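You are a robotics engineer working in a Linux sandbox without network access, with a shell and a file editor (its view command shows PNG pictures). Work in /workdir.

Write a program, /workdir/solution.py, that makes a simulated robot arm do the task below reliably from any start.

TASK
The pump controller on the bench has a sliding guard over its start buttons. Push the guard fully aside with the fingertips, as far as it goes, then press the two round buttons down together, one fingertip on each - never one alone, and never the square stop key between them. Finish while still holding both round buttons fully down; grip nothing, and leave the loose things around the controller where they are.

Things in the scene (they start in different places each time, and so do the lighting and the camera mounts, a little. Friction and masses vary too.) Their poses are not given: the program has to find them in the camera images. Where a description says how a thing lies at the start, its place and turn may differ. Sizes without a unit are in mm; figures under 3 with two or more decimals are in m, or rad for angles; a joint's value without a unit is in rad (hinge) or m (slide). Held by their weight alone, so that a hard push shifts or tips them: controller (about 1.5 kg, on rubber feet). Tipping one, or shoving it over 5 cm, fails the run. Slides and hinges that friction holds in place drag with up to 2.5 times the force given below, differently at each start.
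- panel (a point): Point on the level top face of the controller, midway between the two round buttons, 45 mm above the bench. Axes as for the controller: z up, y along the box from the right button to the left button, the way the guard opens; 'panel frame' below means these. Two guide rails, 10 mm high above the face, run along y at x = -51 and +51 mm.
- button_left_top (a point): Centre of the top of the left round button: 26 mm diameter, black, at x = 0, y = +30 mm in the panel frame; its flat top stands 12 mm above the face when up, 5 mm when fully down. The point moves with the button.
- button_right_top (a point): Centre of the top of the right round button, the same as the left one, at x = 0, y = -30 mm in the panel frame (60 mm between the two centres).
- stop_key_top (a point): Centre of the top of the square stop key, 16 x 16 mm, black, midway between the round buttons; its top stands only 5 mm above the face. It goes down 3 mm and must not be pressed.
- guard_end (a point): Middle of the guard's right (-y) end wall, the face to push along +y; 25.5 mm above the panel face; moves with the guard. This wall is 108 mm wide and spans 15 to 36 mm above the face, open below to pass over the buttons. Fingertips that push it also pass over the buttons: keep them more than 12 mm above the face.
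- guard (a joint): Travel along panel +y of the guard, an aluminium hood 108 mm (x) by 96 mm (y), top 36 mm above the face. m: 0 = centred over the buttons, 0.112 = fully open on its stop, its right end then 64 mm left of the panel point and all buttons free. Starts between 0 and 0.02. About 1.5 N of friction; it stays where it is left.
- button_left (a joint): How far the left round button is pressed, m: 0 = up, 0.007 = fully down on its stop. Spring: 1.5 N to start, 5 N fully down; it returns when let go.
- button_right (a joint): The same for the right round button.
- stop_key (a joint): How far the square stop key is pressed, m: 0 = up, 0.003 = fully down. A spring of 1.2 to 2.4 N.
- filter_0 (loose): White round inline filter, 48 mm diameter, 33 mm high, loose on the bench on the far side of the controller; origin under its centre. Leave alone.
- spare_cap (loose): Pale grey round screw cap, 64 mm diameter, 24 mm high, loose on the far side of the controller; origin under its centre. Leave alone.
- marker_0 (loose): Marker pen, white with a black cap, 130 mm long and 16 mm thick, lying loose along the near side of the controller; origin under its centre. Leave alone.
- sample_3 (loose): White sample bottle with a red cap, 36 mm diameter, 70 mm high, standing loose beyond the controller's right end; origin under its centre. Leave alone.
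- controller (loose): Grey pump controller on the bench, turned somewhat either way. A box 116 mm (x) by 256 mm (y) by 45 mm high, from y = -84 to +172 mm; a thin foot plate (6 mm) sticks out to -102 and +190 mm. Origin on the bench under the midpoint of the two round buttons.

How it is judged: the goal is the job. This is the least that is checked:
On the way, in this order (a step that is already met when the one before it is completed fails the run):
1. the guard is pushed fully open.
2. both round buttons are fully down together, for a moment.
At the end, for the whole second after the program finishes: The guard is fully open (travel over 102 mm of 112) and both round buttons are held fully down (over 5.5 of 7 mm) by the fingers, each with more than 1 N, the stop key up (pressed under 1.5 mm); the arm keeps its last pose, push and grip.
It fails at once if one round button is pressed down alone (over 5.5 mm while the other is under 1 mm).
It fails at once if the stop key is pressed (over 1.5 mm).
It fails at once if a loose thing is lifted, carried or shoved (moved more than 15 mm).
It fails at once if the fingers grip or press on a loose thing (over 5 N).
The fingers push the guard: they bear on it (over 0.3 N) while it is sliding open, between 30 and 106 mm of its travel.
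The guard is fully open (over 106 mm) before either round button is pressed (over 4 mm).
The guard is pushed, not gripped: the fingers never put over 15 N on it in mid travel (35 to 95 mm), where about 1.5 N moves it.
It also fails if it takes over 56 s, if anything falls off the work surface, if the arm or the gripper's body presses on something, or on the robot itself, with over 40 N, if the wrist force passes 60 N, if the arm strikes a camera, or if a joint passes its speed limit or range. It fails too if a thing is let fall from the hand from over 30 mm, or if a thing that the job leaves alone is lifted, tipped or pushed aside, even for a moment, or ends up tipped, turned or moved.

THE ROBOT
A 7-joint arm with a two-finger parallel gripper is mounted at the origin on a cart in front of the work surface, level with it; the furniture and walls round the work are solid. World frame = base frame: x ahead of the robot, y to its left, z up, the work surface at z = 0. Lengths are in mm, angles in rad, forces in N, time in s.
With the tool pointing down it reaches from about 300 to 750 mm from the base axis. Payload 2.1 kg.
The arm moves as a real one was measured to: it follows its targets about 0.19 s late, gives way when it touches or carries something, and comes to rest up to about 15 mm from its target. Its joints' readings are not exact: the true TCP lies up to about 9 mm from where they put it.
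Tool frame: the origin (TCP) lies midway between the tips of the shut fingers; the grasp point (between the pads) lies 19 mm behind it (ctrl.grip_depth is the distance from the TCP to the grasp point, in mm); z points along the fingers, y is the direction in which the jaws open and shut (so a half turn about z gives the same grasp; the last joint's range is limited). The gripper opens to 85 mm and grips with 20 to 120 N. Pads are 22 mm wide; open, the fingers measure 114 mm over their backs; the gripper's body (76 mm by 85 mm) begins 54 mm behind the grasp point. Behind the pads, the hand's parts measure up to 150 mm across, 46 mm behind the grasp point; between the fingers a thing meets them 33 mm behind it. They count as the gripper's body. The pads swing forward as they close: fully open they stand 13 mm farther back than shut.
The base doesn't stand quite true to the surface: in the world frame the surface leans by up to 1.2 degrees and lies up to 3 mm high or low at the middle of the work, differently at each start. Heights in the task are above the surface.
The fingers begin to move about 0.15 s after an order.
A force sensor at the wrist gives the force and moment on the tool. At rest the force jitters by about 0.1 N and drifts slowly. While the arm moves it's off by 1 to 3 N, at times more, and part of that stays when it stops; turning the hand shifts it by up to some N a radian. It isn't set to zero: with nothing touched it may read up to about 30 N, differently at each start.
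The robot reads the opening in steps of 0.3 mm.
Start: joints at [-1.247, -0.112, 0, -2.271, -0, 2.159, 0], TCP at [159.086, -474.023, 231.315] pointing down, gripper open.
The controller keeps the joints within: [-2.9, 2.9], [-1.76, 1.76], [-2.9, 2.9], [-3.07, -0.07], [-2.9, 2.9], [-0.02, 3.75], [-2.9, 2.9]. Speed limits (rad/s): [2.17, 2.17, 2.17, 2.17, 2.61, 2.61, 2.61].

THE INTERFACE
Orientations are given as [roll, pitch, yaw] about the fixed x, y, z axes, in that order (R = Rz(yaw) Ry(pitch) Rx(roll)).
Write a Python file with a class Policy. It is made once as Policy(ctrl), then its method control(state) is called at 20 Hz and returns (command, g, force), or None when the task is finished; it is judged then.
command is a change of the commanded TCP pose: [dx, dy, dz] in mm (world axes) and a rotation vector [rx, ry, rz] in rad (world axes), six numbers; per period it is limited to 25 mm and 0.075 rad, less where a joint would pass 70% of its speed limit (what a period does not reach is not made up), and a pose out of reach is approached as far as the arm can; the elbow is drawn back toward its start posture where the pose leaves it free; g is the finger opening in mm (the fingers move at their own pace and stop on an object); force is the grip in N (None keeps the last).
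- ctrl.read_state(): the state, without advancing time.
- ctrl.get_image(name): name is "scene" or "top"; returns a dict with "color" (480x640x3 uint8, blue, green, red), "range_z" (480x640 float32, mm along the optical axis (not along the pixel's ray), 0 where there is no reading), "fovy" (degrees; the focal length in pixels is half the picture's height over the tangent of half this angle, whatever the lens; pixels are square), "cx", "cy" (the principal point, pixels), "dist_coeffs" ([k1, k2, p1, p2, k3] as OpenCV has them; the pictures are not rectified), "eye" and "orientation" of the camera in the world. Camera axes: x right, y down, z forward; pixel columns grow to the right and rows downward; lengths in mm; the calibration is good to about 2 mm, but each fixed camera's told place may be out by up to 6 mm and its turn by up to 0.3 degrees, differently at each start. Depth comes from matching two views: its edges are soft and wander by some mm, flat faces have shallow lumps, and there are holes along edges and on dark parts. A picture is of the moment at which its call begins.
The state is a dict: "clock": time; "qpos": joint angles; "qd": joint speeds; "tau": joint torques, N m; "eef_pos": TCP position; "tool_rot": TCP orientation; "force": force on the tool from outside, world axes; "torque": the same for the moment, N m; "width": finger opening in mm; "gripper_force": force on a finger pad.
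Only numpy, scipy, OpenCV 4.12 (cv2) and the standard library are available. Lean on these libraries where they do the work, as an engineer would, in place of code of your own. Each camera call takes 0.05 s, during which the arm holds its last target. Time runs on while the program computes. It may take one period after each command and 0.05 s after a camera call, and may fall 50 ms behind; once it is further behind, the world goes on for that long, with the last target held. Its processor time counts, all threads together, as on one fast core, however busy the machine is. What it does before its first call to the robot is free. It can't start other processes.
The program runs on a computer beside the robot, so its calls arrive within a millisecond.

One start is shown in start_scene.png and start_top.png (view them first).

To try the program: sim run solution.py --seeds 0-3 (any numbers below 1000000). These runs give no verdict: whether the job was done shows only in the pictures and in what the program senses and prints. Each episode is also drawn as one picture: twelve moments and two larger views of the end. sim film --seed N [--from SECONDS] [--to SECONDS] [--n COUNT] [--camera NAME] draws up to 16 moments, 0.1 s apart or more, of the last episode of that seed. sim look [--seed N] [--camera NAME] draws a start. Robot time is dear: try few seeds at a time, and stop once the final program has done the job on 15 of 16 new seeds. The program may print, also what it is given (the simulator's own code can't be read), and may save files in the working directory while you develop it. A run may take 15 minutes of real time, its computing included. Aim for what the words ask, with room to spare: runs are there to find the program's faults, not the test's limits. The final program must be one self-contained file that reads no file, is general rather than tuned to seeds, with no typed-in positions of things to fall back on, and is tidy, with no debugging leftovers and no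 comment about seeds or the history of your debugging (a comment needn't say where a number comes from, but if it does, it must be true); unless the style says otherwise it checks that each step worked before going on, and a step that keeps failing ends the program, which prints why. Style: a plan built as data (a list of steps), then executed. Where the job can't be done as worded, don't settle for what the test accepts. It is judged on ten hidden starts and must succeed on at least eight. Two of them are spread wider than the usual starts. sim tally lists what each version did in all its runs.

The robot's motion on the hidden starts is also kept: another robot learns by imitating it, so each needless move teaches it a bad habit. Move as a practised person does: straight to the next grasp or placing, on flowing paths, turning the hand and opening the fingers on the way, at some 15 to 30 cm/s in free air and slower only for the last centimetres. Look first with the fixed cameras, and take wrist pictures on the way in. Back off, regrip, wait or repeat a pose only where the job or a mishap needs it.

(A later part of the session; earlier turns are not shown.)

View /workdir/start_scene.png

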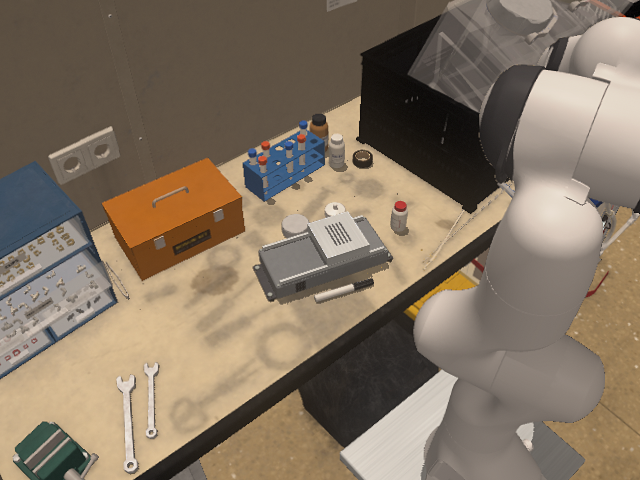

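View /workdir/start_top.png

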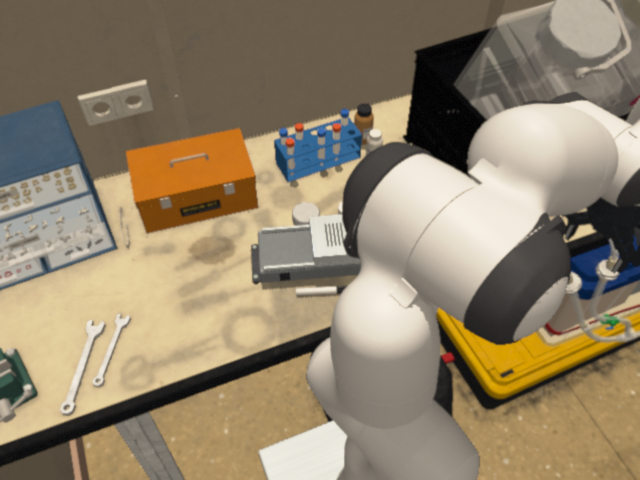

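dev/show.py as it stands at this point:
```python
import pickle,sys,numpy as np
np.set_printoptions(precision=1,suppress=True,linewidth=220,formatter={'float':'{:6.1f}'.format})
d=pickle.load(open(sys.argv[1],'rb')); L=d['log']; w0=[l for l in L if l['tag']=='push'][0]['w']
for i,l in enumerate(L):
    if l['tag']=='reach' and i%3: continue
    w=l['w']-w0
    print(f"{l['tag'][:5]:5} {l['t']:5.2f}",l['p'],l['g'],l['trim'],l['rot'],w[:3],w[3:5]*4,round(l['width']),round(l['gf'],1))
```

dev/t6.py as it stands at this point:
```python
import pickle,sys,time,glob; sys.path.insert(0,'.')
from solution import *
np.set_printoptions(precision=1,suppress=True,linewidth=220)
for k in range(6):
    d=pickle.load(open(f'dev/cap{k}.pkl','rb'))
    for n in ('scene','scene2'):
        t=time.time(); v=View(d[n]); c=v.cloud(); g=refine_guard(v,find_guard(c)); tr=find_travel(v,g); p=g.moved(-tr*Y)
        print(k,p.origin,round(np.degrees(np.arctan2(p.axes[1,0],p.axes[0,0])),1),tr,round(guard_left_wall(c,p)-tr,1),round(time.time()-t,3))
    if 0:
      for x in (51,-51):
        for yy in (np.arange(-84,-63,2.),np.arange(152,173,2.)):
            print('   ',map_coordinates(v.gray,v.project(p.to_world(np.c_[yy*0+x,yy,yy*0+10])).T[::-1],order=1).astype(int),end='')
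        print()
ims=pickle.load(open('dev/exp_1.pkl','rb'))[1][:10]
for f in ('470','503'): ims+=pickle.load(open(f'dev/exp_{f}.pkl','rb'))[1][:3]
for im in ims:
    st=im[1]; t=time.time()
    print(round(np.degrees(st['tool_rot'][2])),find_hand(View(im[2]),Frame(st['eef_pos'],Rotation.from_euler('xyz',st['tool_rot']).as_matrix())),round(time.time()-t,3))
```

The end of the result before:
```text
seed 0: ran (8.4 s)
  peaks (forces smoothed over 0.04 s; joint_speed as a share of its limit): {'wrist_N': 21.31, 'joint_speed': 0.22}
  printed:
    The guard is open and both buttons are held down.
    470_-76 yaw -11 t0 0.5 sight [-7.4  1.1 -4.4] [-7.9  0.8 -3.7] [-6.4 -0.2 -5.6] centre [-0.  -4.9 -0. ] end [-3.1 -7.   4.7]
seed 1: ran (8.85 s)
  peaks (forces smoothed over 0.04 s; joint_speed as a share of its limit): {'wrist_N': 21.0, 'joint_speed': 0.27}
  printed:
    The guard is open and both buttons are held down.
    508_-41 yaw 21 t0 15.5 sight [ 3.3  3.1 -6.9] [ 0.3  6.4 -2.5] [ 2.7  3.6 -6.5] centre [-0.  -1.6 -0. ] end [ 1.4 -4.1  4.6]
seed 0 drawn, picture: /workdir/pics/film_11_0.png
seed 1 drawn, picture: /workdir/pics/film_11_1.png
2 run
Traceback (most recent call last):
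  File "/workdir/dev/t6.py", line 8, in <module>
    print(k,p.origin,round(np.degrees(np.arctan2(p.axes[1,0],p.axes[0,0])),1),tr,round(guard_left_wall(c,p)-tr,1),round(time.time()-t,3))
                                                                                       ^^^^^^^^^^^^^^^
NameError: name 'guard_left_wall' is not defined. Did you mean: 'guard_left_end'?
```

```bash
cd /workdir; sed -i 's/guard_left_wall/guard_left_end/' dev/t6.py; python3 dev/t6.py; python3 dev/show.py dev/run_470_-76.pkl
```

View /workdir/pics/film_11_0.png

```text
0 [491.    5.8  40.4] -36.4 7.0 38.0 0.068
0 [491.5   6.   39.9] -36.5 6.5 40.2 0.062
1 [485.    2.6  42.3] -9.5 0.0 47.5 0.088
1 [484.7   2.8  42.5] -9.6 0.0 47.3 0.061
2 [508.3 -41.8  40. ] 20.9 15.5 48.3 0.062
2 [508.1 -41.7  40.3] 20.9 15.5 49.7 0.065
3 [470.7 -76.8  44.9] -11.0 0.5 46.4 0.07
3 [471.1 -77.2  44.1] -11.0 0.5 48.5 0.067
4 [447.7  79.7  48.4] -8.4 12.5 46.3 0.06
4 [447.4  79.8  48.8] -8.4 12.5 46.9 0.064
5 [464.8  44.8  45.7] -14.3 9.0 49.1 0.062
5 [464.5  45.1  46.2] -14.3 9.0 48.0 0.068
-100 [-3.9 -2.2 -9.4] 0.029
-81 [-6.4  0.5 -5.9] 0.026
-61 [-5.7 -1.1 -7.4] 0.029
-41 [-7.6  1.8 -4.3] 0.026
-21 [-6.6  0.6 -5.7] 0.028
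-1 [-6.1  0.1 -6.3] 0.026
19 [-7.9  2.9 -2.7] 0.025
39 [-5.3 -0.6 -6. ] 0.022
59 [-6.1  0.9 -5.2] 0.022
79 [-6.  -0.7 -6.9] 0.021
-12 [-5.7 -1.5 -6.9] 0.022
-12 [-4.5 -2.9 -9.2] 0.021
-12 [-7.  -0.5 -6.4] 0.022
20 [ 3.7  2.6 -8.5] 0.023
20 [ 3.1  3.4 -7. ] 0.022
20 [-0.4  6.5 -2.2] 0.022
find   0.00 [-231.4 -445.0  191.6] [-231.4 -445.0  191.6] [   0.0    0.0    0.0] [  -0.7   -0.5  -60.4] [   1.2    0.3    1.0] [   0.9    0.2] 85 0.0
reach  0.20 [-231.4 -445.0  191.6] [-228.5 -440.5  191.4] [  -0.0    0.0   -0.0] [  -0.7   -0.5  -60.4] [   1.1    0.2    1.0] [   0.9    0.2] 85 0.0
reach  0.35 [-230.9 -444.3  191.2] [-220.3 -428.0  190.6] [   0.3    0.4    0.0] [  -0.6   -0.5  -60.4] [   0.6    0.1    1.5] [   0.7    0.4] 73 0.0
reach  0.50 [-225.8 -439.0  189.0] [-206.5 -406.9  189.1] [   0.7    1.5    0.3] [  -0.5   -0.2  -59.1] [   0.4   -0.5    1.2] [   0.5    0.5] 52 0.0
reach  0.65 [-213.6 -424.4  185.5] [-187.3 -377.3  186.4] [   1.1    2.8    0.9] [  -0.4    0.3  -55.8] [   0.0    0.3    1.1] [   0.4    0.4] 28 0.0
reach  0.80 [-196.0 -399.2  183.3] [-164.6 -342.4  182.2] [   1.2    4.0    1.4] [  -0.5    0.8  -50.7] [   0.0   -0.4    0.3] [   0.3    0.4] 5 0.0
reach  0.95 [-173.5 -364.5  181.6] [-141.9 -307.4  176.7] [   1.4    5.1    1.7] [  -0.5    1.0  -44.4] [   0.3   -0.9    0.4] [   0.5    0.2] 0 0.0
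reach  1.10 [-149.6 -326.2  178.6] [-119.5 -272.6  169.7] [   1.5    5.9    1.7] [  -0.5    0.9  -37.2] [   0.8    0.3    0.8] [   0.6    0.1] 0 0.0
reach  1.25 [-127.5 -288.7  173.3] [ -97.3 -238.1  160.8] [   1.5    6.5    1.7] [  -0.6    0.8  -29.8] [   0.2    0.1    1.4] [   0.5    0.0] 0 0.0
reach  1.40 [-106.4 -252.9  165.8] [ -75.6 -204.0  149.5] [   1.6    6.8    1.5] [  -0.6    0.6  -22.3] [   0.4    1.3    0.3] [   0.4   -0.0] 0 0.0
reach  1.55 [ -87.0 -217.7  158.0] [ -54.5 -170.7  135.0] [   1.9    7.1    1.2] [  -0.8    0.3  -15.4] [  -0.1    0.7    1.3] [   0.4    0.2] 0 0.0
reach  1.70 [ -67.6 -183.3  148.1] [ -34.7 -138.9  116.1] [   2.5    7.3    0.5] [  -1.0   -0.0   -9.3] [  -0.1    0.0    1.3] [   0.4    0.2] 0 0.0
reach  1.85 [ -48.0 -150.2  132.7] [ -17.9 -111.2   92.5] [   3.2    7.4   -0.5] [  -1.0   -0.3   -4.3] [   1.1   -0.2    1.1] [   0.4   -0.0] 0 0.0
reach  2.05 [ -30.4 -109.6   99.8] [  -5.8  -89.7   63.7] [   4.5    7.3   -1.7] [  -0.2   -0.7    0.5] [   1.8    1.1    0.9] [   0.6   -0.2] 0 0.0
reach  2.25 [ -18.5  -87.3   71.0] [  -1.2  -79.5   41.9] [   7.5    6.7   -3.4] [   0.2   -0.5    1.7] [   0.6    0.1    1.5] [   0.2   -0.1] 0 0.0
reach  2.45 [  -6.4  -75.1   47.0] [  -0.1  -73.3   27.5] [  10.1    5.5   -5.5] [   0.3   -0.3    1.6] [   0.3    0.5    0.6] [   0.1   -0.1] 0 0.0
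reach  2.60 [  -0.9  -68.7   31.9] [  -0.0  -67.1   23.0] [  10.9    3.2   -6.1] [   0.5   -0.1    1.3] [   0.3   -0.6    0.7] [   0.1   -0.1] 0 0.0
push   2.70 [   1.3  -66.0   23.6] [   0.0  -64.8   23.0] [  10.6    2.3   -5.9] [   0.5    0.1    0.9] [   0.0    0.0    0.0] [   0.0    0.0] 0 0.0
push   2.75 [   1.9  -64.7   20.3] [   0.0  -62.5   23.0] [  10.3    2.3   -5.4] [   0.5    0.2    0.8] [   0.3    0.3   -0.0] [   0.1   -0.0] 0 0.0
push   2.80 [   2.3  -63.5   17.9] [   0.0  -60.2   23.0] [  10.0    2.3   -4.7] [   0.5    0.2    0.6] [   0.5   -0.1   -0.0] [   0.0   -0.0] 0 0.0
push   2.85 [   2.7  -62.5   16.5] [   0.0  -58.0   23.0] [   9.6    2.3   -3.8] [   0.5    0.3    0.4] [  -0.2   -2.1    2.1] [  -1.6    0.6] 0 1.1
push   2.90 [   2.9  -62.1   16.1] [   0.0  -55.8   23.0] [   9.2    2.3   -2.9] [   0.4    0.3    0.3] [  -0.7   -2.2    1.6] [  -1.9    1.3] 0 0.9
push   2.95 [   3.0  -61.7   16.0] [   0.0  -53.5   23.0] [   8.8    2.3   -1.9] [   0.3    0.3    0.2] [  -0.8   -2.2    2.3] [  -2.0    1.2] 0 1.0
push   3.00 [   3.1  -60.9   16.0] [   0.0  -50.1   23.0] [   8.4    2.3   -1.0] [   0.3    0.4    0.0] [  -1.2   -2.8    2.2] [  -2.1    1.4] 0 1.0
push   3.05 [   3.1  -59.7   15.9] [   0.0  -45.6   23.0] [   8.0    2.3   -0.0] [   0.2    0.4   -0.1] [  -1.0   -2.6    2.1] [  -2.1    1.5] 0 1.0
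push   3.10 [   3.3  -58.0   15.9] [   0.0  -40.6   23.0] [   7.6    2.3    0.8] [   0.2    0.4   -0.1] [  -1.4   -2.1    1.5] [  -2.2    1.9] 0 1.0
push   3.15 [   3.5  -55.8   15.9] [   0.0  -35.6   23.0] [   7.2    2.3    1.6] [   0.1    0.4   -0.2] [  -1.7   -3.0    0.6] [  -2.3    2.0] 0 1.1
push   3.20 [   3.8  -53.1   15.9] [   0.0  -30.6   23.0] [   6.8    2.3    2.3] [   0.1    0.4   -0.2] [  -2.1   -3.3    0.5] [  -2.5    2.1] 0 1.1
push   3.25 [   4.1  -49.6   15.9] [   0.0  -25.6   23.0] [   6.4    2.3    3.1] [   0.1    0.4   -0.2] [  -1.6   -3.2    0.5] [  -2.6    1.9] 0 1.1
push   3.30 [   4.5  -45.4   16.1] [   0.0  -20.6   23.0] [   5.9    2.3    3.8] [   0.1    0.4   -0.2] [  -1.7   -3.2   -0.5] [  -2.6    1.8] 0 1.2
push   3.35 [   4.8  -40.7   16.3] [   0.0  -15.6   23.0] [   5.4    2.3    4.5] [   0.0    0.3   -0.1] [  -1.4   -3.7   -0.4] [  -2.6    1.4] 0 1.2
push   3.40 [   4.9  -35.6   16.5] [   0.0  -10.6   23.0] [   4.9    2.3    5.2] [   0.0    0.3   -0.1] [  -1.3   -3.1   -0.6] [  -2.6    0.9] 0 1.2
push   3.45 [   5.2  -30.3   16.9] [   0.0   -5.6   23.0] [   4.4    2.3    5.8] [  -0.0    0.3   -0.1] [  -0.9   -2.7   -0.4] [  -2.5    0.7] 0 1.2
push   3.50 [   5.3  -24.9   17.3] [   0.0   -0.6   23.0] [   3.8    2.3    6.4] [  -0.0    0.3   -0.0] [  -0.1   -2.2   -1.6] [  -2.4    0.3] 0 1.2
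push   3.55 [   5.4  -19.7   18.0] [   0.0    4.4   23.0] [   3.3    2.3    6.9] [  -0.1    0.2    0.0] [   0.0   -2.9   -1.7] [  -2.5    0.2] 0 1.2
push   3.60 [   5.4  -14.5   18.7] [   0.0    9.4   23.0] [   2.7    2.3    7.4] [  -0.1    0.1    0.1] [  -0.3   -2.7   -1.9] [  -2.5    0.0] 0 1.2
push   3.65 [   5.4   -9.4   19.5] [   0.0   14.4   23.0] [   2.2    2.3    7.7] [  -0.2    0.1    0.1] [  -0.2   -2.5   -1.5] [  -2.4   -0.1] 0 1.2
push   3.70 [   5.3   -4.4   20.2] [   0.0   19.4   23.0] [   1.6    2.3    8.0] [  -0.2   -0.0    0.1] [   0.3   -2.8   -0.9] [  -2.4   -0.3] 0 1.2
push   3.75 [   5.2    0.5   21.0] [   0.0   24.4   23.0] [   1.1    2.3    8.2] [  -0.2   -0.1    0.1] [   0.3   -2.4   -1.4] [  -2.4   -0.3] 0 1.2
push   3.80 [   5.0    5.4   21.8] [   0.0   29.4   23.0] [   0.6    2.3    8.4] [  -0.3   -0.2    0.1] [   0.8   -2.9   -0.5] [  -2.4   -0.5] 0 1.2
push   3.85 [   4.7   10.2   22.5] [   0.0   33.8   23.0] [   0.1    2.3    8.4] [  -0.3   -0.2    0.1] [   1.0   -2.8   -0.6] [  -2.4   -0.6] 0 1.2
push   3.90 [   4.4   15.0   23.0] [   0.0   37.4   23.0] [  -0.4    2.3    8.4] [  -0.3   -0.3    0.1] [   0.9   -2.8   -1.2] [  -2.4   -0.7] 0 1.2
push   3.95 [   4.2   19.9   23.6] [   0.0   40.3   23.0] [  -0.9    2.3    8.3] [  -0.4   -0.3    0.2] [   0.6   -2.3   -0.9] [  -2.4   -0.7] 0 1.2
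push   4.00 [   3.9   24.6   24.0] [   0.0   42.7   23.0] [  -1.4    2.3    8.2] [  -0.4   -0.4    0.2] [   0.2   -2.0   -0.6] [  -2.3   -0.8] 0 1.1
push   4.05 [   3.6   29.2   24.3] [   0.0   44.6   23.0] [  -1.9    2.3    8.0] [  -0.4   -0.4    0.2] [   1.0   -2.1   -0.5] [  -2.1   -0.9] 0 1.1
push   4.10 [   3.4   33.4   24.6] [   0.0   46.0   23.0] [  -2.3    2.3    7.8] [  -0.4   -0.5    0.2] [   1.3   -2.4   -0.5] [  -2.1   -1.1] 0 1.1
push   4.15 [   3.1   36.9   24.8] [   0.0   47.0   23.0] [  -2.8    2.3    7.6] [  -0.4   -0.5    0.2] [   1.4   -2.0   -0.3] [  -1.9   -1.1] 0 1.1
push   4.20 [   2.9   39.8   25.0] [   0.0   47.7   23.0] [  -3.2    2.3    7.3] [  -0.4   -0.5    0.2] [   1.6   -2.0    0.2] [  -1.8   -1.3] 0 1.0
push   4.25 [   2.8   42.0   25.1] [   0.0   48.4   23.0] [  -3.6    2.3    7.0] [  -0.5   -0.5    0.2] [   1.9   -2.1    0.3] [  -1.7   -1.4] 0 1.0
push   4.30 [   2.6   43.5   25.1] [   0.0   49.1   23.0] [  -4.0    2.3    6.7] [  -0.5   -0.5    0.3] [   1.9   -1.9    0.0] [  -1.7   -1.5] 0 1.0
push   4.35 [   2.5   44.5   25.1] [   0.0   49.8   23.0] [  -4.4    2.3    6.3] [  -0.5   -0.5    0.3] [   1.5   -2.2   -0.2] [  -1.7   -1.5] 0 1.0
push   4.40 [   2.4   45.0   25.1] [   0.0   50.5   23.0] [  -4.7    2.3    6.0] [  -0.5   -0.5    0.3] [   1.5   -2.0    0.1] [  -1.7   -1.8] 0 0.9
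push   4.45 [   2.4   45.2   25.1] [   0.0   51.2   23.0] [  -5.1    2.3    5.7] [  -0.5   -0.6    0.2] [   1.9   -2.0    0.2] [  -1.8   -1.9] 0 0.9
push   4.50 [   2.4   45.4   25.1] [   0.0   51.9   23.0] [  -5.5    2.3    5.4] [  -0.5   -0.6    0.2] [   2.0   -2.2    0.6] [  -1.8   -2.0] 0 0.9
push   4.55 [   2.4   45.6   25.1] [   0.0   44.6   23.0] [  -5.8   -0.2    5.1] [  -0.5   -0.5    0.1] [   2.1   -2.1    0.9] [  -1.8   -1.9] 0 1.0
sprea  4.60 [   2.3   45.9   25.1] [   0.0   44.0   23.0] [  -6.2   -0.3    4.8] [  -0.4   -0.5    0.0] [   2.2   -2.2    1.2] [  -1.8   -2.1] 0 1.0
sprea  4.70 [   2.0   45.9   24.9] [   0.0   39.5   23.0] [  -6.5   -0.5    4.5] [  -0.3   -0.5   -0.3] [   0.3   -0.2    1.5] [   0.3   -0.2] 0 0.0
sprea  4.75 [   1.2   45.0   24.3] [   0.0   35.6   22.9] [  -6.6   -0.6    4.3] [  -0.3   -0.4   -0.5] [   0.2   -0.6    1.2] [   0.2   -0.0] 0 0.0
sprea  4.80 [   0.2   43.9   23.5] [   0.0   30.5   22.8] [  -6.6   -0.6    4.2] [  -0.2   -0.3   -0.7] [  -0.1    0.0    0.7] [   0.4    0.1] 0 0.0
sprea  4.85 [  -0.8   42.2   22.8] [   0.0   25.2   22.7] [  -6.6   -0.4    4.3] [  -0.2   -0.1   -0.9] [   0.2    0.0    0.7] [   0.4    0.1] 0 0.0
sprea  4.90 [  -1.5   39.8   22.1] [   0.0   20.5   22.4] [  -6.4   -0.4    4.4] [  -0.2   -0.0   -0.9] [   0.2    0.4    1.0] [   0.5    0.1] 0 0.0
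sprea  4.95 [  -2.0   36.5   21.6] [   0.0   16.2   22.2] [  -6.2   -0.5    4.5] [  -0.1    0.1   -0.9] [   0.1    0.6    0.6] [   0.5    0.1] 1 0.0
sprea  5.00 [  -2.2   32.4   21.2] [   0.0   12.4   21.8] [  -5.9   -0.7    4.7] [  -0.1    0.1   -0.9] [   0.3   -0.0    0.8] [   0.4    0.1] 3 0.0
sprea  5.05 [  -2.3   27.8   20.9] [   0.0    9.0   21.5] [  -5.7   -1.0    4.9] [  -0.1    0.2   -0.8] [   0.2   -0.2    0.8] [   0.2    0.0] 5 0.0
sprea  5.10 [  -2.2   23.1   20.7] [   0.0    6.0   21.0] [  -5.4   -1.3    5.1] [  -0.1    0.2   -0.7] [  -0.7   -0.2    0.3] [   0.2    0.1] 9 0.0
sprea  5.15 [  -2.0   18.5   20.6] [   0.0    3.3   20.5] [  -5.1   -1.6    5.3] [  -0.1    0.2   -0.7] [  -0.9   -0.9    0.4] [   0.1    0.1] 14 0.0
sprea  5.20 [  -1.8   14.1   20.6] [   0.0    0.9   20.0] [  -4.9   -1.8    5.4] [  -0.1    0.2   -0.6] [   0.2   -0.9    0.6] [   0.1    0.0] 20 0.0
sprea  5.25 [  -1.6   10.1   20.6] [   0.0   -1.2   19.3] [  -4.7   -2.0    5.6] [  -0.1    0.2   -0.5] [   0.2   -1.3    1.2] [   0.1    0.0] 27 0.0
sprea  5.30 [  -1.5    6.5   20.6] [   0.0   -3.0   18.5] [  -4.5   -2.1    5.6] [  -0.1    0.2   -0.4] [   0.6   -0.2    0.7] [   0.1   -0.0] 34 0.0
sprea  5.35 [  -1.5    3.2   20.6] [   0.0   -4.3   17.4] [  -4.3   -2.0    5.6] [  -0.1    0.2   -0.3] [   0.1   -0.1    1.5] [   0.1   -0.0] 42 0.0
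sprea  5.40 [  -1.4    0.4   20.5] [   0.0   -4.9   16.0] [  -4.1   -2.0    5.5] [  -0.1    0.3   -0.3] [  -0.2   -0.1    0.5] [   0.0    0.0] 49 0.0
press  5.45 [  -1.5   -2.1   20.5] [   0.0   -4.9   14.5] [  -3.9   -1.8    5.5] [  -0.1    0.3   -0.2] [   0.0   -0.6    1.2] [   0.1   -0.0] 51 0.0
press  5.50 [  -1.7   -4.2   20.3] [   0.0   -4.9   13.0] [  -3.6   -1.7    5.5] [  -0.1    0.3   -0.1] [   0.0   -0.7    0.9] [   0.1   -0.0] 51 0.0
press  5.55 [  -2.1   -5.8   20.1] [   0.0   -4.9   11.5] [  -3.3   -1.4    5.5] [  -0.1    0.3   -0.1] [   0.2   -0.2    1.4] [   0.0   -0.0] 51 0.0
press  5.60 [  -2.6   -6.9   19.7] [   0.0   -4.9   10.0] [  -2.9   -1.2    5.5] [  -0.1    0.4   -0.0] [  -0.1   -0.3    1.1] [   0.1   -0.0] 51 0.0
press  5.65 [  -3.2   -7.4   19.3] [   0.0   -4.9    8.5] [  -2.5   -0.8    5.5] [  -0.1    0.4    0.0] [  -0.2   -0.3    1.1] [   0.1   -0.0] 51 0.0
press  5.70 [  -3.9   -7.7   18.9] [   0.0   -4.9    7.0] [  -1.9   -0.4    5.5] [  -0.1    0.5    0.1] [   0.1   -0.5    0.9] [   0.0   -0.0] 51 0.0
press  5.75 [  -4.4   -7.6   18.4] [   0.0   -4.9    5.5] [  -1.3   -0.0    5.5] [  -0.1    0.5    0.1] [   0.4   -0.2    1.2] [   0.2   -0.1] 51 0.0
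press  5.80 [  -4.5   -7.6   17.9] [   0.0   -4.9    4.0] [  -0.6    0.4    5.5] [  -0.1    0.5    0.1] [   0.1   -0.1    1.1] [   0.1    0.0] 51 0.0
press  5.85 [  -4.5   -7.6   17.1] [   0.0   -4.9    2.5] [   0.0    0.8    5.5] [  -0.1    0.4    0.1] [   0.2    0.0    0.9] [   0.2   -0.0] 51 0.0
press  5.90 [  -4.3   -7.5   16.1] [   0.0   -4.9    1.0] [   0.7    1.1    5.5] [  -0.0    0.3    0.1] [   0.2   -0.6    1.4] [   0.2    0.0] 51 0.0
press  5.95 [  -4.0   -7.5   14.9] [  -0.0   -4.9   -0.5] [   1.2    1.5    5.5] [  -0.0    0.2    0.1] [   0.6   -0.3    1.2] [   0.1    0.0] 51 0.0
press  6.00 [  -3.6   -7.3   13.5] [  -0.0   -4.9   -2.0] [   1.7    1.9    5.5] [   0.0    0.2    0.1] [   0.5    0.3    1.3] [   0.1   -0.0] 51 0.0
press  6.05 [  -3.3   -7.0   11.9] [  -0.0   -4.9   -3.5] [   2.2    2.2    5.5] [   0.0    0.1    0.1] [  -0.8   -0.7    2.6] [  -1.0    0.9] 51 0.8
press  6.10 [  -3.3   -7.0   10.6] [  -0.0   -4.9   -5.0] [   2.7    2.5    5.5] [   0.0    0.1    0.1] [  -1.6    0.3    4.5] [   0.3    1.9] 51 2.0
press  6.15 [  -3.2   -7.0    9.8] [  -0.0   -4.9   -6.5] [   3.2    2.8    5.5] [   0.0    0.1    0.1] [  -2.1   -0.7    5.4] [  -0.8    2.4] 51 2.4
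press  6.20 [  -3.2   -7.0    9.3] [  -0.0   -4.9   -8.0] [   3.6    3.1    5.5] [   0.0    0.1    0.1] [  -2.3   -0.8    6.0] [  -0.7    2.8] 51 2.6
press  6.25 [  -3.2   -7.0    9.1] [  -0.0   -4.9   -9.5] [   3.6    3.1    5.5] [   0.0    0.1    0.1] [  -2.8   -1.0    6.3] [  -0.8    3.2] 51 2.7
press  6.30 [  -3.2   -7.0    8.7] [  -0.0   -4.9  -11.0] [   3.6    3.1    5.5] [   0.0    0.1    0.1] [  -3.1   -1.3    6.7] [  -1.1    3.5] 51 2.9
press  6.35 [  -3.2   -7.0    8.3] [  -0.0   -4.9  -12.5] [   3.6    3.1    5.5] [   0.0    0.1    0.1] [  -3.3   -1.1    7.4] [  -1.1    3.9] 51 3.1
press  6.40 [  -3.2   -7.0    7.6] [  -0.0   -4.9  -14.0] [   3.6    3.1    5.5] [   0.0    0.1    0.1] [  -3.6   -1.2    7.8] [  -1.1    4.1] 51 3.4
press  6.45 [  -3.2   -7.0    6.9] [  -0.0   -4.9  -15.5] [   3.6    3.1    5.5] [  -0.0    0.1    0.1] [  -4.0   -1.1    8.6] [  -1.1    4.5] 51 3.8
press  6.50 [  -3.2   -7.0    6.1] [  -0.0   -4.9  -17.0] [   3.6    3.1    5.5] [  -0.0    0.1    0.1] [  -4.6   -1.3    9.4] [  -1.1    4.9] 51 4.2
press  6.55 [  -3.2   -7.0    5.3] [  -0.0   -4.9  -18.5] [   3.6    3.1    5.5] [  -0.0    0.1    0.1] [  -4.9   -1.5   10.1] [  -1.0    5.2] 51 4.5
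press  6.60 [  -3.1   -7.0    4.9] [  -0.0   -4.9  -19.0] [   3.6    3.1    5.5] [  -0.0    0.1    0.1] [  -7.2   -0.7   17.1] [  -1.1    8.1] 51 8.4
press  6.65 [  -3.1   -7.0    4.9] [  -0.0   -4.9  -19.5] [   3.6    3.1    5.5] [  -0.0    0.1    0.1] [  -7.2   -1.2   16.5] [  -1.9    8.1] 51 7.9
press  6.70 [  -3.1   -7.0    4.8] [  -0.0   -4.9  -20.1] [   3.6    3.1    5.5] [  -0.0    0.1    0.1] [  -7.2   -0.9   16.7] [  -1.7    8.1] 51 7.9
press  6.75 [  -3.1   -7.0    4.8] [  -0.0   -4.9  -20.6] [   3.6    3.1    5.5] [  -0.1    0.1    0.1] [  -7.4   -0.7   17.0] [  -1.4    8.3] 51 7.9
press  6.80 [  -3.1   -7.0    4.8] [  -0.0   -4.9  -21.0] [   3.6    3.1    5.5] [  -0.1    0.1    0.1] [  -7.8   -0.8   17.6] [  -1.5    8.6] 51 8.2
press  6.85 [  -3.1   -7.0    4.7] [  -0.0   -4.9  -21.3] [   3.6    3.1    5.5] [  -0.1    0.1    0.1] [  -8.0   -0.8   18.3] [  -1.6    9.0] 51 8.6
press  6.90 [  -3.1   -7.0    4.7] [  -0.0   -4.9  -21.4] [   3.6    3.1    5.5] [  -0.1    0.1    0.1] [  -8.4   -0.8   19.0] [  -1.6    9.3] 51 8.9
press  6.95 [  -3.1   -7.0    4.7] [  -0.0   -4.9  -21.6] [   3.6    3.1    5.5] [  -0.1    0.1    0.1] [  -8.6   -0.7   19.5] [  -1.7    9.5] 51 9.1
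press  7.00 [  -3.1   -7.0    4.7] [  -0.0   -4.9  -21.6] [   3.6    3.1    5.5] [  -0.1    0.0    0.1] [  -8.8   -0.7   19.7] [  -1.8    9.7] 51 9.3
```

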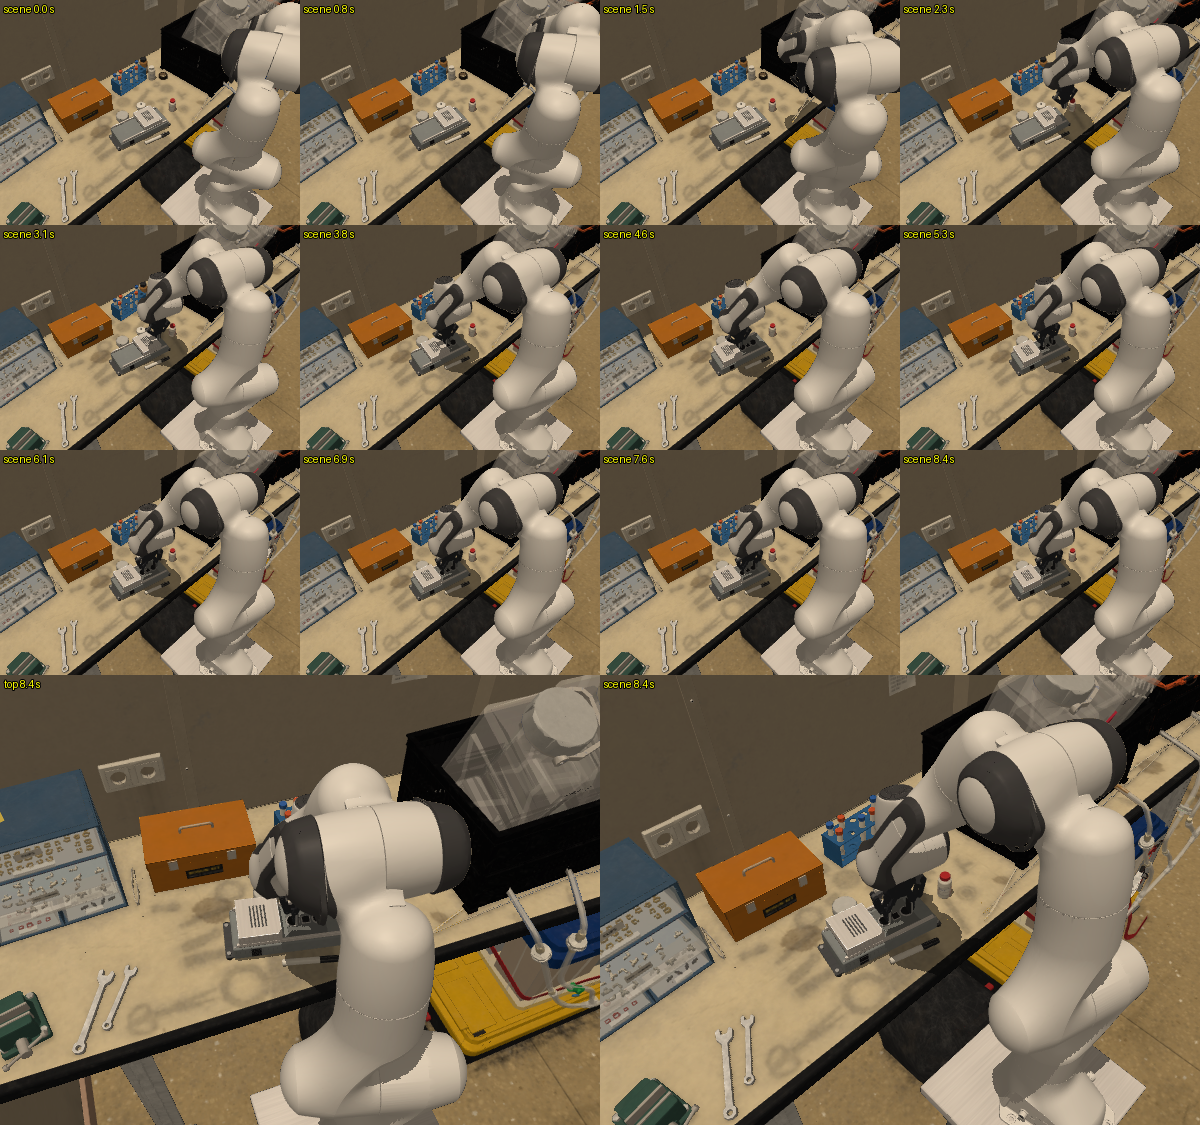

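```bash
cd /workdir; python3 dev/show.py dev/run_508_-41.pkl | awk '$2>2.2' | cut -c1-200
```

```text
reach  2.35 [ -43.5  -78.1   98.2] [ -12.9  -71.5   64.9] [  10.0    1.6   -1.9] [  -0.1   -0.6    1.4] [   1.9    0.9    1.0] [   0.2   -0.5] 0 0.0
reach  2.55 [ -15.7  -64.7   70.7] [  -2.9  -64.1   43.1] [  11.0    0.2   -3.2] [   0.3   -0.4    2.4] [   1.4    0.6    0.1] [   0.1   -0.3] 0 0.0
reach  2.75 [  -0.8  -58.2   46.8] [  -0.2  -58.6   28.2] [  11.0   -1.9   -4.8] [   0.5   -0.3    2.1] [   1.0    0.1    1.2] [   0.1   -0.2] 0 0.0
reach  2.90 [   3.5  -56.7   31.4] [  -0.0  -52.6   23.0] [   9.6   -3.7   -4.9] [   0.6   -0.2    1.6] [   0.4    0.5    0.5] [   0.0   -0.1] 0 0.0
push   3.00 [   4.5  -55.6   23.2] [   0.0  -49.8   23.0] [   8.4   -4.1   -4.5] [   0.6   -0.1    1.2] [   0.0    0.0    0.0] [   0.0    0.0] 0 0.0
push   3.05 [   4.8  -54.8   20.1] [   0.0  -47.5   23.0] [   7.7   -4.1   -3.9] [   0.6    0.0    0.9] [   0.5   -0.2   -0.2] [   0.0    0.0] 0 0.0
push   3.10 [   5.2  -53.9   18.1] [   0.0  -45.2   23.0] [   7.0   -4.1   -3.3] [   0.6    0.1    0.7] [   0.2    0.3   -0.1] [   0.1    0.0] 0 0.0
push   3.15 [   5.6  -53.0   17.1] [   0.0  -43.0   23.0] [   6.2   -4.1   -2.4] [   0.6    0.1    0.5] [   0.8    0.3    0.2] [   0.0   -0.0] 0 0.0
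push   3.20 [   6.1  -52.1   16.7] [   0.0  -40.8   23.0] [   5.4   -4.1   -1.6] [   0.5    0.2    0.4] [   0.7   -0.1    0.6] [   0.0    0.1] 0 0.0
push   3.25 [   6.9  -50.8   16.5] [   0.0  -38.5   23.0] [   4.4   -4.1   -0.7] [   0.4    0.2    0.3] [   1.0    0.1    0.3] [  -0.0   -0.0] 0 0.0
push   3.30 [   7.6  -49.4   16.3] [   0.0  -36.2   23.0] [   3.4   -4.1    0.2] [   0.4    0.2    0.2] [   0.5    0.0    0.6] [   0.0   -0.1] 0 0.0
push   3.35 [   7.8  -48.4   16.2] [   0.0  -34.0   23.0] [   2.3   -4.1    1.2] [   0.3    0.2    0.1] [  -0.6   -2.1    0.8] [  -2.4    0.8] 0 1.3
push   3.40 [   7.7  -48.0   16.3] [   0.0  -31.8   23.0] [   1.2   -4.1    2.1] [   0.1    0.1   -0.0] [   1.2   -2.7   -1.3] [  -3.0   -1.0] 0 1.4
push   3.45 [   7.8  -47.5   16.3] [   0.0  -29.5   23.0] [   0.2   -4.1    3.0] [  -0.0    0.0   -0.1] [   1.6   -2.6   -0.6] [  -3.0   -1.2] 0 1.4
push   3.50 [   7.7  -46.7   16.5] [   0.0  -27.2   23.0] [  -0.9   -4.1    3.9] [  -0.2   -0.1   -0.1] [   2.3   -2.7   -2.0] [  -3.0   -1.8] 0 1.4
push   3.55 [   7.5  -45.5   16.7] [   0.0  -23.9   23.0] [  -1.9   -4.1    4.7] [  -0.3   -0.2   -0.1] [   2.8   -2.5   -2.0] [  -3.0   -1.9] 0 1.4
push   3.60 [   7.1  -43.9   17.2] [   0.0  -19.4   23.0] [  -2.8   -4.1    5.5] [  -0.4   -0.2   -0.1] [   2.6   -2.9   -2.1] [  -2.9   -1.9] 0 1.4
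push   3.65 [   6.5  -42.1   17.8] [   0.0  -14.4   23.0] [  -3.6   -4.1    6.1] [  -0.5   -0.2   -0.0] [   2.3   -2.9   -2.1] [  -3.0   -1.9] 0 1.4
push   3.70 [   5.7  -39.9   18.6] [   0.0   -9.4   23.0] [  -4.2   -4.1    6.6] [  -0.6   -0.1    0.0] [   2.2   -3.2   -2.3] [  -3.1   -1.9] 0 1.4
push   3.75 [   4.8  -37.4   19.5] [   0.0   -4.4   23.0] [  -4.7   -4.1    7.0] [  -0.7   -0.1    0.1] [   3.1   -3.2   -1.7] [  -3.2   -1.8] 0 1.5
push   3.80 [   4.0  -34.3   20.4] [   0.0    0.6   23.0] [  -5.1   -4.1    7.2] [  -0.7    0.0    0.1] [   2.7   -3.2   -1.5] [  -3.2   -1.8] 0 1.5
push   3.85 [   3.1  -30.7   21.2] [   0.0    5.6   23.0] [  -5.5   -4.1    7.4] [  -0.8    0.1    0.2] [   2.6   -3.2   -1.8] [  -3.3   -1.9] 0 1.5
push   3.90 [   2.3  -26.4   22.0] [   0.0   10.6   23.0] [  -5.7   -4.1    7.5] [  -0.9    0.1    0.3] [   1.8   -3.0   -1.5] [  -3.3   -1.9] 0 1.6
push   3.95 [   1.7  -21.7   22.6] [   0.0   15.6   23.0] [  -5.9   -4.1    7.6] [  -0.9    0.2    0.3] [   1.5   -3.1   -2.5] [  -3.3   -1.9] 0 1.6
push   4.00 [   1.2  -16.6   23.1] [   0.0   20.6   23.0] [  -6.0   -4.1    7.6] [  -0.9    0.2    0.3] [   2.1   -2.8   -2.1] [  -3.3   -1.9] 0 1.6
push   4.05 [   0.8  -11.3   23.5] [   0.0   25.6   23.0] [  -6.1   -4.1    7.5] [  -0.9    0.2    0.3] [   2.6   -2.6   -1.4] [  -3.2   -2.0] 0 1.6
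push   4.10 [   0.5   -6.0   23.8] [   0.0   30.6   23.0] [  -6.1   -4.1    7.4] [  -0.8    0.2    0.3] [   2.3   -2.8   -1.7] [  -3.2   -1.9] 0 1.6
push   4.15 [   0.2   -0.8   24.0] [   0.0   35.6   23.0] [  -6.2   -4.1    7.3] [  -0.7    0.2    0.3] [   2.4   -3.1   -1.0] [  -3.2   -2.0] 0 1.6
push   4.20 [  -0.0    4.3   24.2] [   0.0   40.6   23.0] [  -6.2   -4.1    7.2] [  -0.6    0.2    0.3] [   2.0   -3.4   -1.2] [  -3.2   -2.0] 0 1.6
push   4.25 [  -0.2    9.4   24.3] [   0.0   45.3   23.0] [  -6.2   -4.1    7.1] [  -0.6    0.2    0.3] [   2.1   -3.4   -1.5] [  -3.2   -2.0] 0 1.6
push   4.30 [  -0.3   14.3   24.5] [   0.0   49.0   23.0] [  -6.1   -4.1    6.9] [  -0.5    0.2    0.2] [   2.9   -3.0   -1.2] [  -3.2   -2.1] 0 1.6
push   4.35 [  -0.4   19.2   24.5] [   0.0   52.0   23.0] [  -6.1   -4.1    6.7] [  -0.5    0.1    0.2] [   2.4   -3.0   -1.0] [  -3.2   -2.0] 0 1.6
push   4.40 [  -0.4   24.1   24.5] [   0.0   54.4   23.0] [  -6.0   -4.1    6.5] [  -0.4    0.1    0.2] [   2.4   -2.7   -0.4] [  -3.2   -2.1] 0 1.6
push   4.45 [  -0.5   28.7   24.5] [   0.0   56.3   23.0] [  -6.0   -4.1    6.3] [  -0.3    0.1    0.1] [   2.3   -3.0   -0.8] [  -3.1   -2.1] 0 1.5
push   4.50 [  -0.5   33.0   24.6] [   0.0   57.7   23.0] [  -5.9   -4.1    6.1] [  -0.3    0.1    0.1] [   2.7   -2.6   -0.5] [  -3.0   -2.1] 0 1.5
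push   4.55 [  -0.6   36.9   24.6] [   0.0   58.7   23.0] [  -5.8   -4.1    5.9] [  -0.3    0.0    0.1] [   3.2   -2.5   -0.5] [  -2.9   -2.1] 0 1.5
push   4.60 [  -0.6   40.3   24.6] [   0.0   59.4   23.0] [  -5.7   -4.1    5.7] [  -0.2    0.0    0.1] [   2.6   -2.7   -0.2] [  -2.8   -2.1] 0 1.5
push   4.65 [  -0.7   42.9   24.6] [   0.0   60.1   23.0] [  -5.6   -4.1    5.4] [  -0.2    0.0    0.1] [   2.6   -2.8   -0.4] [  -2.8   -2.1] 0 1.4
push   4.70 [  -0.8   44.9   24.7] [   0.0   60.8   23.0] [  -5.5   -4.1    5.2] [  -0.1   -0.0    0.1] [   2.5   -2.6   -0.9] [  -2.7   -2.1] 0 1.4
push   4.75 [  -0.8   46.2   24.7] [   0.0   61.5   23.0] [  -5.4   -4.1    4.9] [  -0.1   -0.0    0.1] [   3.0   -2.1   -0.5] [  -2.7   -2.4] 0 1.4
push   4.80 [  -0.8   47.1   24.7] [   0.0   62.2   23.0] [  -5.3   -4.1    4.7] [  -0.1   -0.1    0.0] [   2.9   -2.2   -0.1] [  -2.7   -2.3] 0 1.4
push   4.85 [  -0.8   47.6   24.7] [   0.0   62.9   23.0] [  -5.1   -4.1    4.4] [  -0.1   -0.1   -0.0] [   2.8   -2.5    0.5] [  -2.7   -2.2] 0 1.4
push   4.90 [  -0.8   48.0   24.7] [   0.0   63.6   23.0] [  -5.0   -4.1    4.2] [  -0.1   -0.1   -0.0] [   2.5   -2.6    0.5] [  -2.7   -2.1] 0 1.4
push   4.95 [  -0.8   48.3   24.7] [   0.0   64.3   23.0] [  -4.9   -4.1    3.9] [  -0.1   -0.1   -0.1] [   2.2   -2.9    0.5] [  -2.7   -1.9] 0 1.4
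push   5.00 [  -0.8   48.6   24.7] [   0.0   65.0   23.0] [  -4.8   -4.1    3.7] [  -0.1   -0.1   -0.1] [   1.9   -2.9    0.8] [  -2.7   -1.7] 0 1.4
push   5.05 [  -0.7   49.0   24.6] [   0.0   65.7   23.0] [  -4.7   -4.1    3.4] [  -0.1   -0.1   -0.1] [   1.9   -4.0    0.8] [  -4.5   -1.5] 0 2.3
push   5.10 [  -0.8   48.9   24.6] [   0.0   47.9   23.0] [  -4.6   -0.2    3.2] [  -0.1   -0.1   -0.1] [   2.4   -3.1    0.7] [  -3.2   -2.0] 0 1.5
sprea  5.15 [  -0.7   49.0   24.6] [   0.0   47.3   23.0] [  -4.5   -0.3    2.9] [  -0.1   -0.1   -0.1] [   2.0   -3.8    1.5] [  -4.1   -1.4] 0 2.0
sprea  5.25 [  -1.2   48.2   24.5] [   0.0   42.8   23.0] [  -4.3   -0.4    2.7] [  -0.1   -0.1   -0.3] [   1.1    0.9    0.3] [   0.3   -0.3] 0 0.0
sprea  5.30 [  -2.1   47.3   24.2] [   0.0   38.9   22.9] [  -4.0   -0.3    2.5] [  -0.1   -0.0   -0.4] [   0.4    0.3    0.8] [   0.3   -0.0] 0 0.0
sprea  5.35 [  -3.0   46.0   23.9] [   0.0   33.8   22.8] [  -3.6   -0.1    2.4] [  -0.1    0.0   -0.6] [   0.3    0.1    0.6] [   0.4   -0.0] 0 0.0
sprea  5.40 [  -3.7   44.2   23.8] [   0.0   28.5   22.7] [  -3.2    0.2    2.3] [  -0.1    0.0   -0.8] [   0.5    0.3    0.7] [   0.4   -0.1] 0 0.0
sprea  5.45 [  -4.7   41.9   23.8] [   0.0   23.8   22.4] [  -2.7    0.3    2.3] [  -0.2    0.1   -0.9] [   0.5    0.5    0.4] [   0.4   -0.0] 1 0.0
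sprea  5.50 [  -5.8   39.2   23.7] [   0.0   19.6   22.2] [  -2.1    0.3    2.2] [  -0.2    0.1   -0.9] [   0.4    0.4    0.6] [   0.4   -0.1] 3 0.0
sprea  5.55 [  -7.0   35.8   23.8] [   0.0   15.8   21.8] [  -1.3    0.1    2.1] [  -0.2    0.1   -0.9] [   0.9    0.3    0.6] [   0.4    0.1] 5 0.0
sprea  5.60 [  -7.8   31.9   24.1] [   0.0   12.4   21.5] [  -0.4   -0.3    1.9] [  -0.3    0.0   -0.9] [   0.1    1.2    0.2] [   0.3    0.1] 7 0.0
sprea  5.65 [  -8.2   27.8   24.6] [   0.0    9.3   21.0] [   0.6   -0.8    1.6] [  -0.3   -0.0   -0.8] [   0.6    0.3    0.0] [   0.3    0.2] 11 0.0
sprea  5.70 [  -8.1   23.7   25.0] [   0.0    6.6   20.5] [   1.6   -1.3    1.3] [  -0.4   -0.1   -0.8] [  -0.2    0.1    0.5] [   0.2    0.1] 15 0.0
sprea  5.75 [  -7.6   19.6   25.3] [   0.0    4.2   20.0] [   2.6   -1.8    0.8] [  -0.4   -0.2   -0.7] [   0.7    0.8    0.7] [   0.2    0.1] 20 0.0
sprea  5.80 [  -6.8   15.8   25.3] [   0.0    2.1   19.3] [   3.5   -2.3    0.3] [  -0.4   -0.3   -0.6] [   0.5   -0.0    0.6] [   0.2    0.1] 26 0.0
sprea  5.85 [  -5.7   12.3   25.0] [   0.0    0.3   18.5] [   4.3   -2.7   -0.2] [  -0.4   -0.4   -0.5] [   0.2    0.1    0.8] [   0.2    0.1] 33 0.0
sprea  5.90 [  -4.6    9.1   24.4] [   0.0   -1.0   17.4] [   4.9   -3.0   -0.8] [  -0.4   -0.4   -0.4] [   0.1    0.8    0.8] [   0.2    0.1] 39 0.0
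sprea  5.95 [  -3.4    6.0   23.6] [   0.0   -1.6   16.0] [   5.4   -3.3   -1.3] [  -0.4   -0.5   -0.3] [  -0.1    0.6    0.6] [   0.2    0.0] 46 0.0
sprea  6.00 [  -2.3    3.3   22.4] [   0.0   -1.6   16.0] [   5.7   -3.4   -1.7] [  -0.4   -0.5   -0.2] [  -0.4   -0.2    1.2] [   0.1    0.0] 51 0.0
press  6.05 [  -1.3    0.9   21.0] [   0.0   -1.6   14.5] [   5.9   -3.5   -1.7] [  -0.3   -0.4   -0.1] [   0.8   -0.5    1.4] [   0.1   -0.0] 51 0.0
press  6.10 [  -0.5   -1.1   19.4] [   0.0   -1.6   13.0] [   6.0   -3.5   -1.7] [  -0.3   -0.4   -0.1] [   0.5    0.3    0.7] [   0.1    0.0] 51 0.0
press  6.15 [   0.3   -2.5   17.6] [   0.0   -1.6   11.5] [   6.0   -3.4   -1.7] [  -0.2   -0.3   -0.0] [   0.6    0.2    0.5] [   0.0    0.0] 51 0.0
press  6.20 [   0.8   -3.4   15.9] [   0.0   -1.6   10.0] [   5.8   -3.1   -1.7] [  -0.1   -0.2    0.0] [   0.2    0.6    0.8] [   0.1   -0.0] 51 0.0
press  6.25 [   1.2   -3.9   14.2] [   0.0   -1.6    8.5] [   5.7   -2.8   -1.7] [  -0.0   -0.1    0.0] [   0.6    0.5    1.0] [   0.1   -0.1] 51 0.0
press  6.30 [   1.4   -4.1   12.5] [   0.0   -1.6    7.0] [   5.5   -2.4   -1.7] [   0.1   -0.0    0.1] [   0.5    0.3    0.3] [   0.1   -0.1] 51 0.0
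press  6.35 [   1.4   -4.1   11.1] [   0.0   -1.6    5.5] [   5.3   -2.1   -1.7] [   0.1    0.1    0.1] [  -0.8    0.6    3.3] [   0.6    1.0] 51 1.7
press  6.40 [   1.4   -4.1   10.3] [   0.0   -1.6    4.0] [   5.1   -1.7   -1.7] [   0.2    0.1    0.1] [  -1.0    1.0    4.7] [   0.7    1.4] 51 2.1
press  6.45 [   1.4   -4.1   10.0] [   0.0   -1.6    2.5] [   4.9   -1.3   -1.7] [   0.2    0.2    0.1] [  -0.6    0.8    4.8] [   0.6    1.1] 51 2.2
press  6.50 [   1.4   -4.1   10.0] [   0.0   -1.6    1.0] [   4.7   -1.0   -1.7] [   0.2    0.2    0.1] [  -0.8    0.8    5.1] [   0.7    1.3] 51 2.1
press  6.55 [   1.3   -4.1   10.0] [  -0.0   -1.6   -0.5] [   4.5   -0.6   -1.7] [   0.2    0.2    0.1] [  -0.3    0.8    5.2] [   0.4    0.9] 51 2.2
press  6.60 [   1.3   -4.1    9.8] [  -0.0   -1.6   -2.0] [   4.3   -0.2   -1.7] [   0.2    0.2    0.1] [   0.7    0.2    5.2] [  -0.1   -0.2] 51 2.3
press  6.65 [   1.3   -4.1    9.6] [  -0.0   -1.6   -3.5] [   4.1    0.1   -1.7] [   0.2    0.2    0.1] [   0.8    0.1    5.7] [  -0.1   -0.3] 51 2.4
press  6.70 [   1.3   -4.0    9.2] [  -0.0   -1.6   -5.0] [   3.9    0.5   -1.7] [   0.2    0.2    0.1] [   0.1    0.0    6.2] [  -0.1    0.0] 51 2.5
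press  6.75 [   1.3   -4.1    8.7] [  -0.0   -1.6   -6.5] [   3.9    0.5   -1.7] [   0.2    0.2    0.1] [   0.2    0.1    6.6] [   0.1    0.4] 51 2.8
press  6.80 [   1.3   -4.0    8.0] [  -0.0   -1.6   -8.0] [   3.9    0.5   -1.7] [   0.2    0.2    0.1] [  -0.1    0.3    6.8] [   0.1    0.8] 51 3.1
press  6.85 [   1.3   -4.0    7.3] [  -0.0   -1.6   -9.5] [   3.9    0.5   -1.7] [   0.2    0.2    0.1] [  -0.4    0.6    7.5] [   0.2    1.2] 51 3.5
press  6.90 [   1.3   -4.1    6.5] [  -0.0   -1.6  -11.0] [   3.9    0.5   -1.7] [   0.2    0.2    0.1] [  -0.8    0.5    8.2] [   0.4    1.6] 51 3.9
press  6.95 [   1.4   -4.1    5.8] [  -0.0   -1.6  -12.5] [   3.9    0.5   -1.7] [   0.2    0.2    0.1] [  -1.3    0.9    9.4] [   0.6    2.0] 51 4.2
press  7.00 [   1.3   -4.1    5.1] [  -0.0   -1.6  -14.0] [   3.9    0.5   -1.7] [   0.2    0.2    0.1] [  -1.2    0.7   10.0] [   0.8    2.3] 51 4.6
press  7.05 [   1.4   -4.1    4.8] [  -0.0   -1.6  -14.8] [   3.9    0.5   -1.7] [   0.2    0.2    0.1] [  -3.8    2.1   15.0] [   2.2    5.3] 51 6.9
press  7.10 [   1.4   -4.1    4.9] [  -0.0   -1.6  -15.6] [   3.9    0.5   -1.7] [   0.2    0.2    0.1] [  -3.8    2.0   15.0] [   2.1    4.9] 51 7.0
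press  7.15 [   1.4   -4.1    4.8] [  -0.0   -1.6  -16.3] [   3.9    0.5   -1.7] [   0.1    0.2    0.1] [  -3.9    1.9   15.6] [   1.7    5.1] 51 7.2
press  7.20 [   1.4   -4.1    4.8] [  -0.0   -1.6  -17.0] [   3.9    0.5   -1.7] [   0.1    0.2    0.1] [  -4.3    2.0   16.3] [   1.8    5.4] 51 7.7
press  7.25 [   1.4   -4.1    4.7] [  -0.0   -1.6  -17.4] [   3.9    0.5   -1.7] [   0.1    0.2    0.1] [  -4.8    2.3   17.6] [   2.0    6.0] 51 8.4
press  7.30 [   1.4   -4.1    4.7] [  -0.0   -1.6  -17.6] [   3.9    0.5   -1.7] [   0.1    0.2    0.1] [  -5.3    2.5   18.7] [   2.2    6.4] 51 9.0
press  7.35 [   1.4   -4.1    4.7] [  -0.0   -1.6  -17.7] [   3.9    0.5   -1.7] [   0.1    0.2    0.1] [  -5.7    2.7   19.7] [   2.3    6.9] 51 9.4
press  7.40 [   1.4   -4.1    4.6] [  -0.0   -1.6  -17.7] [   3.9    0.5   -1.7] [   0.0    0.2    0.1] [  -5.8    2.9   20.4] [   2.4    7.3] 51 9.8
press  7.45 [   1.4   -4.1    4.6] [  -0.0   -1.6  -17.7] [   3.9    0.5   -1.7] [   0.0    0.2    0.1] [  -6.0    3.0   20.6] [   2.4    7.4] 51 9.8
```

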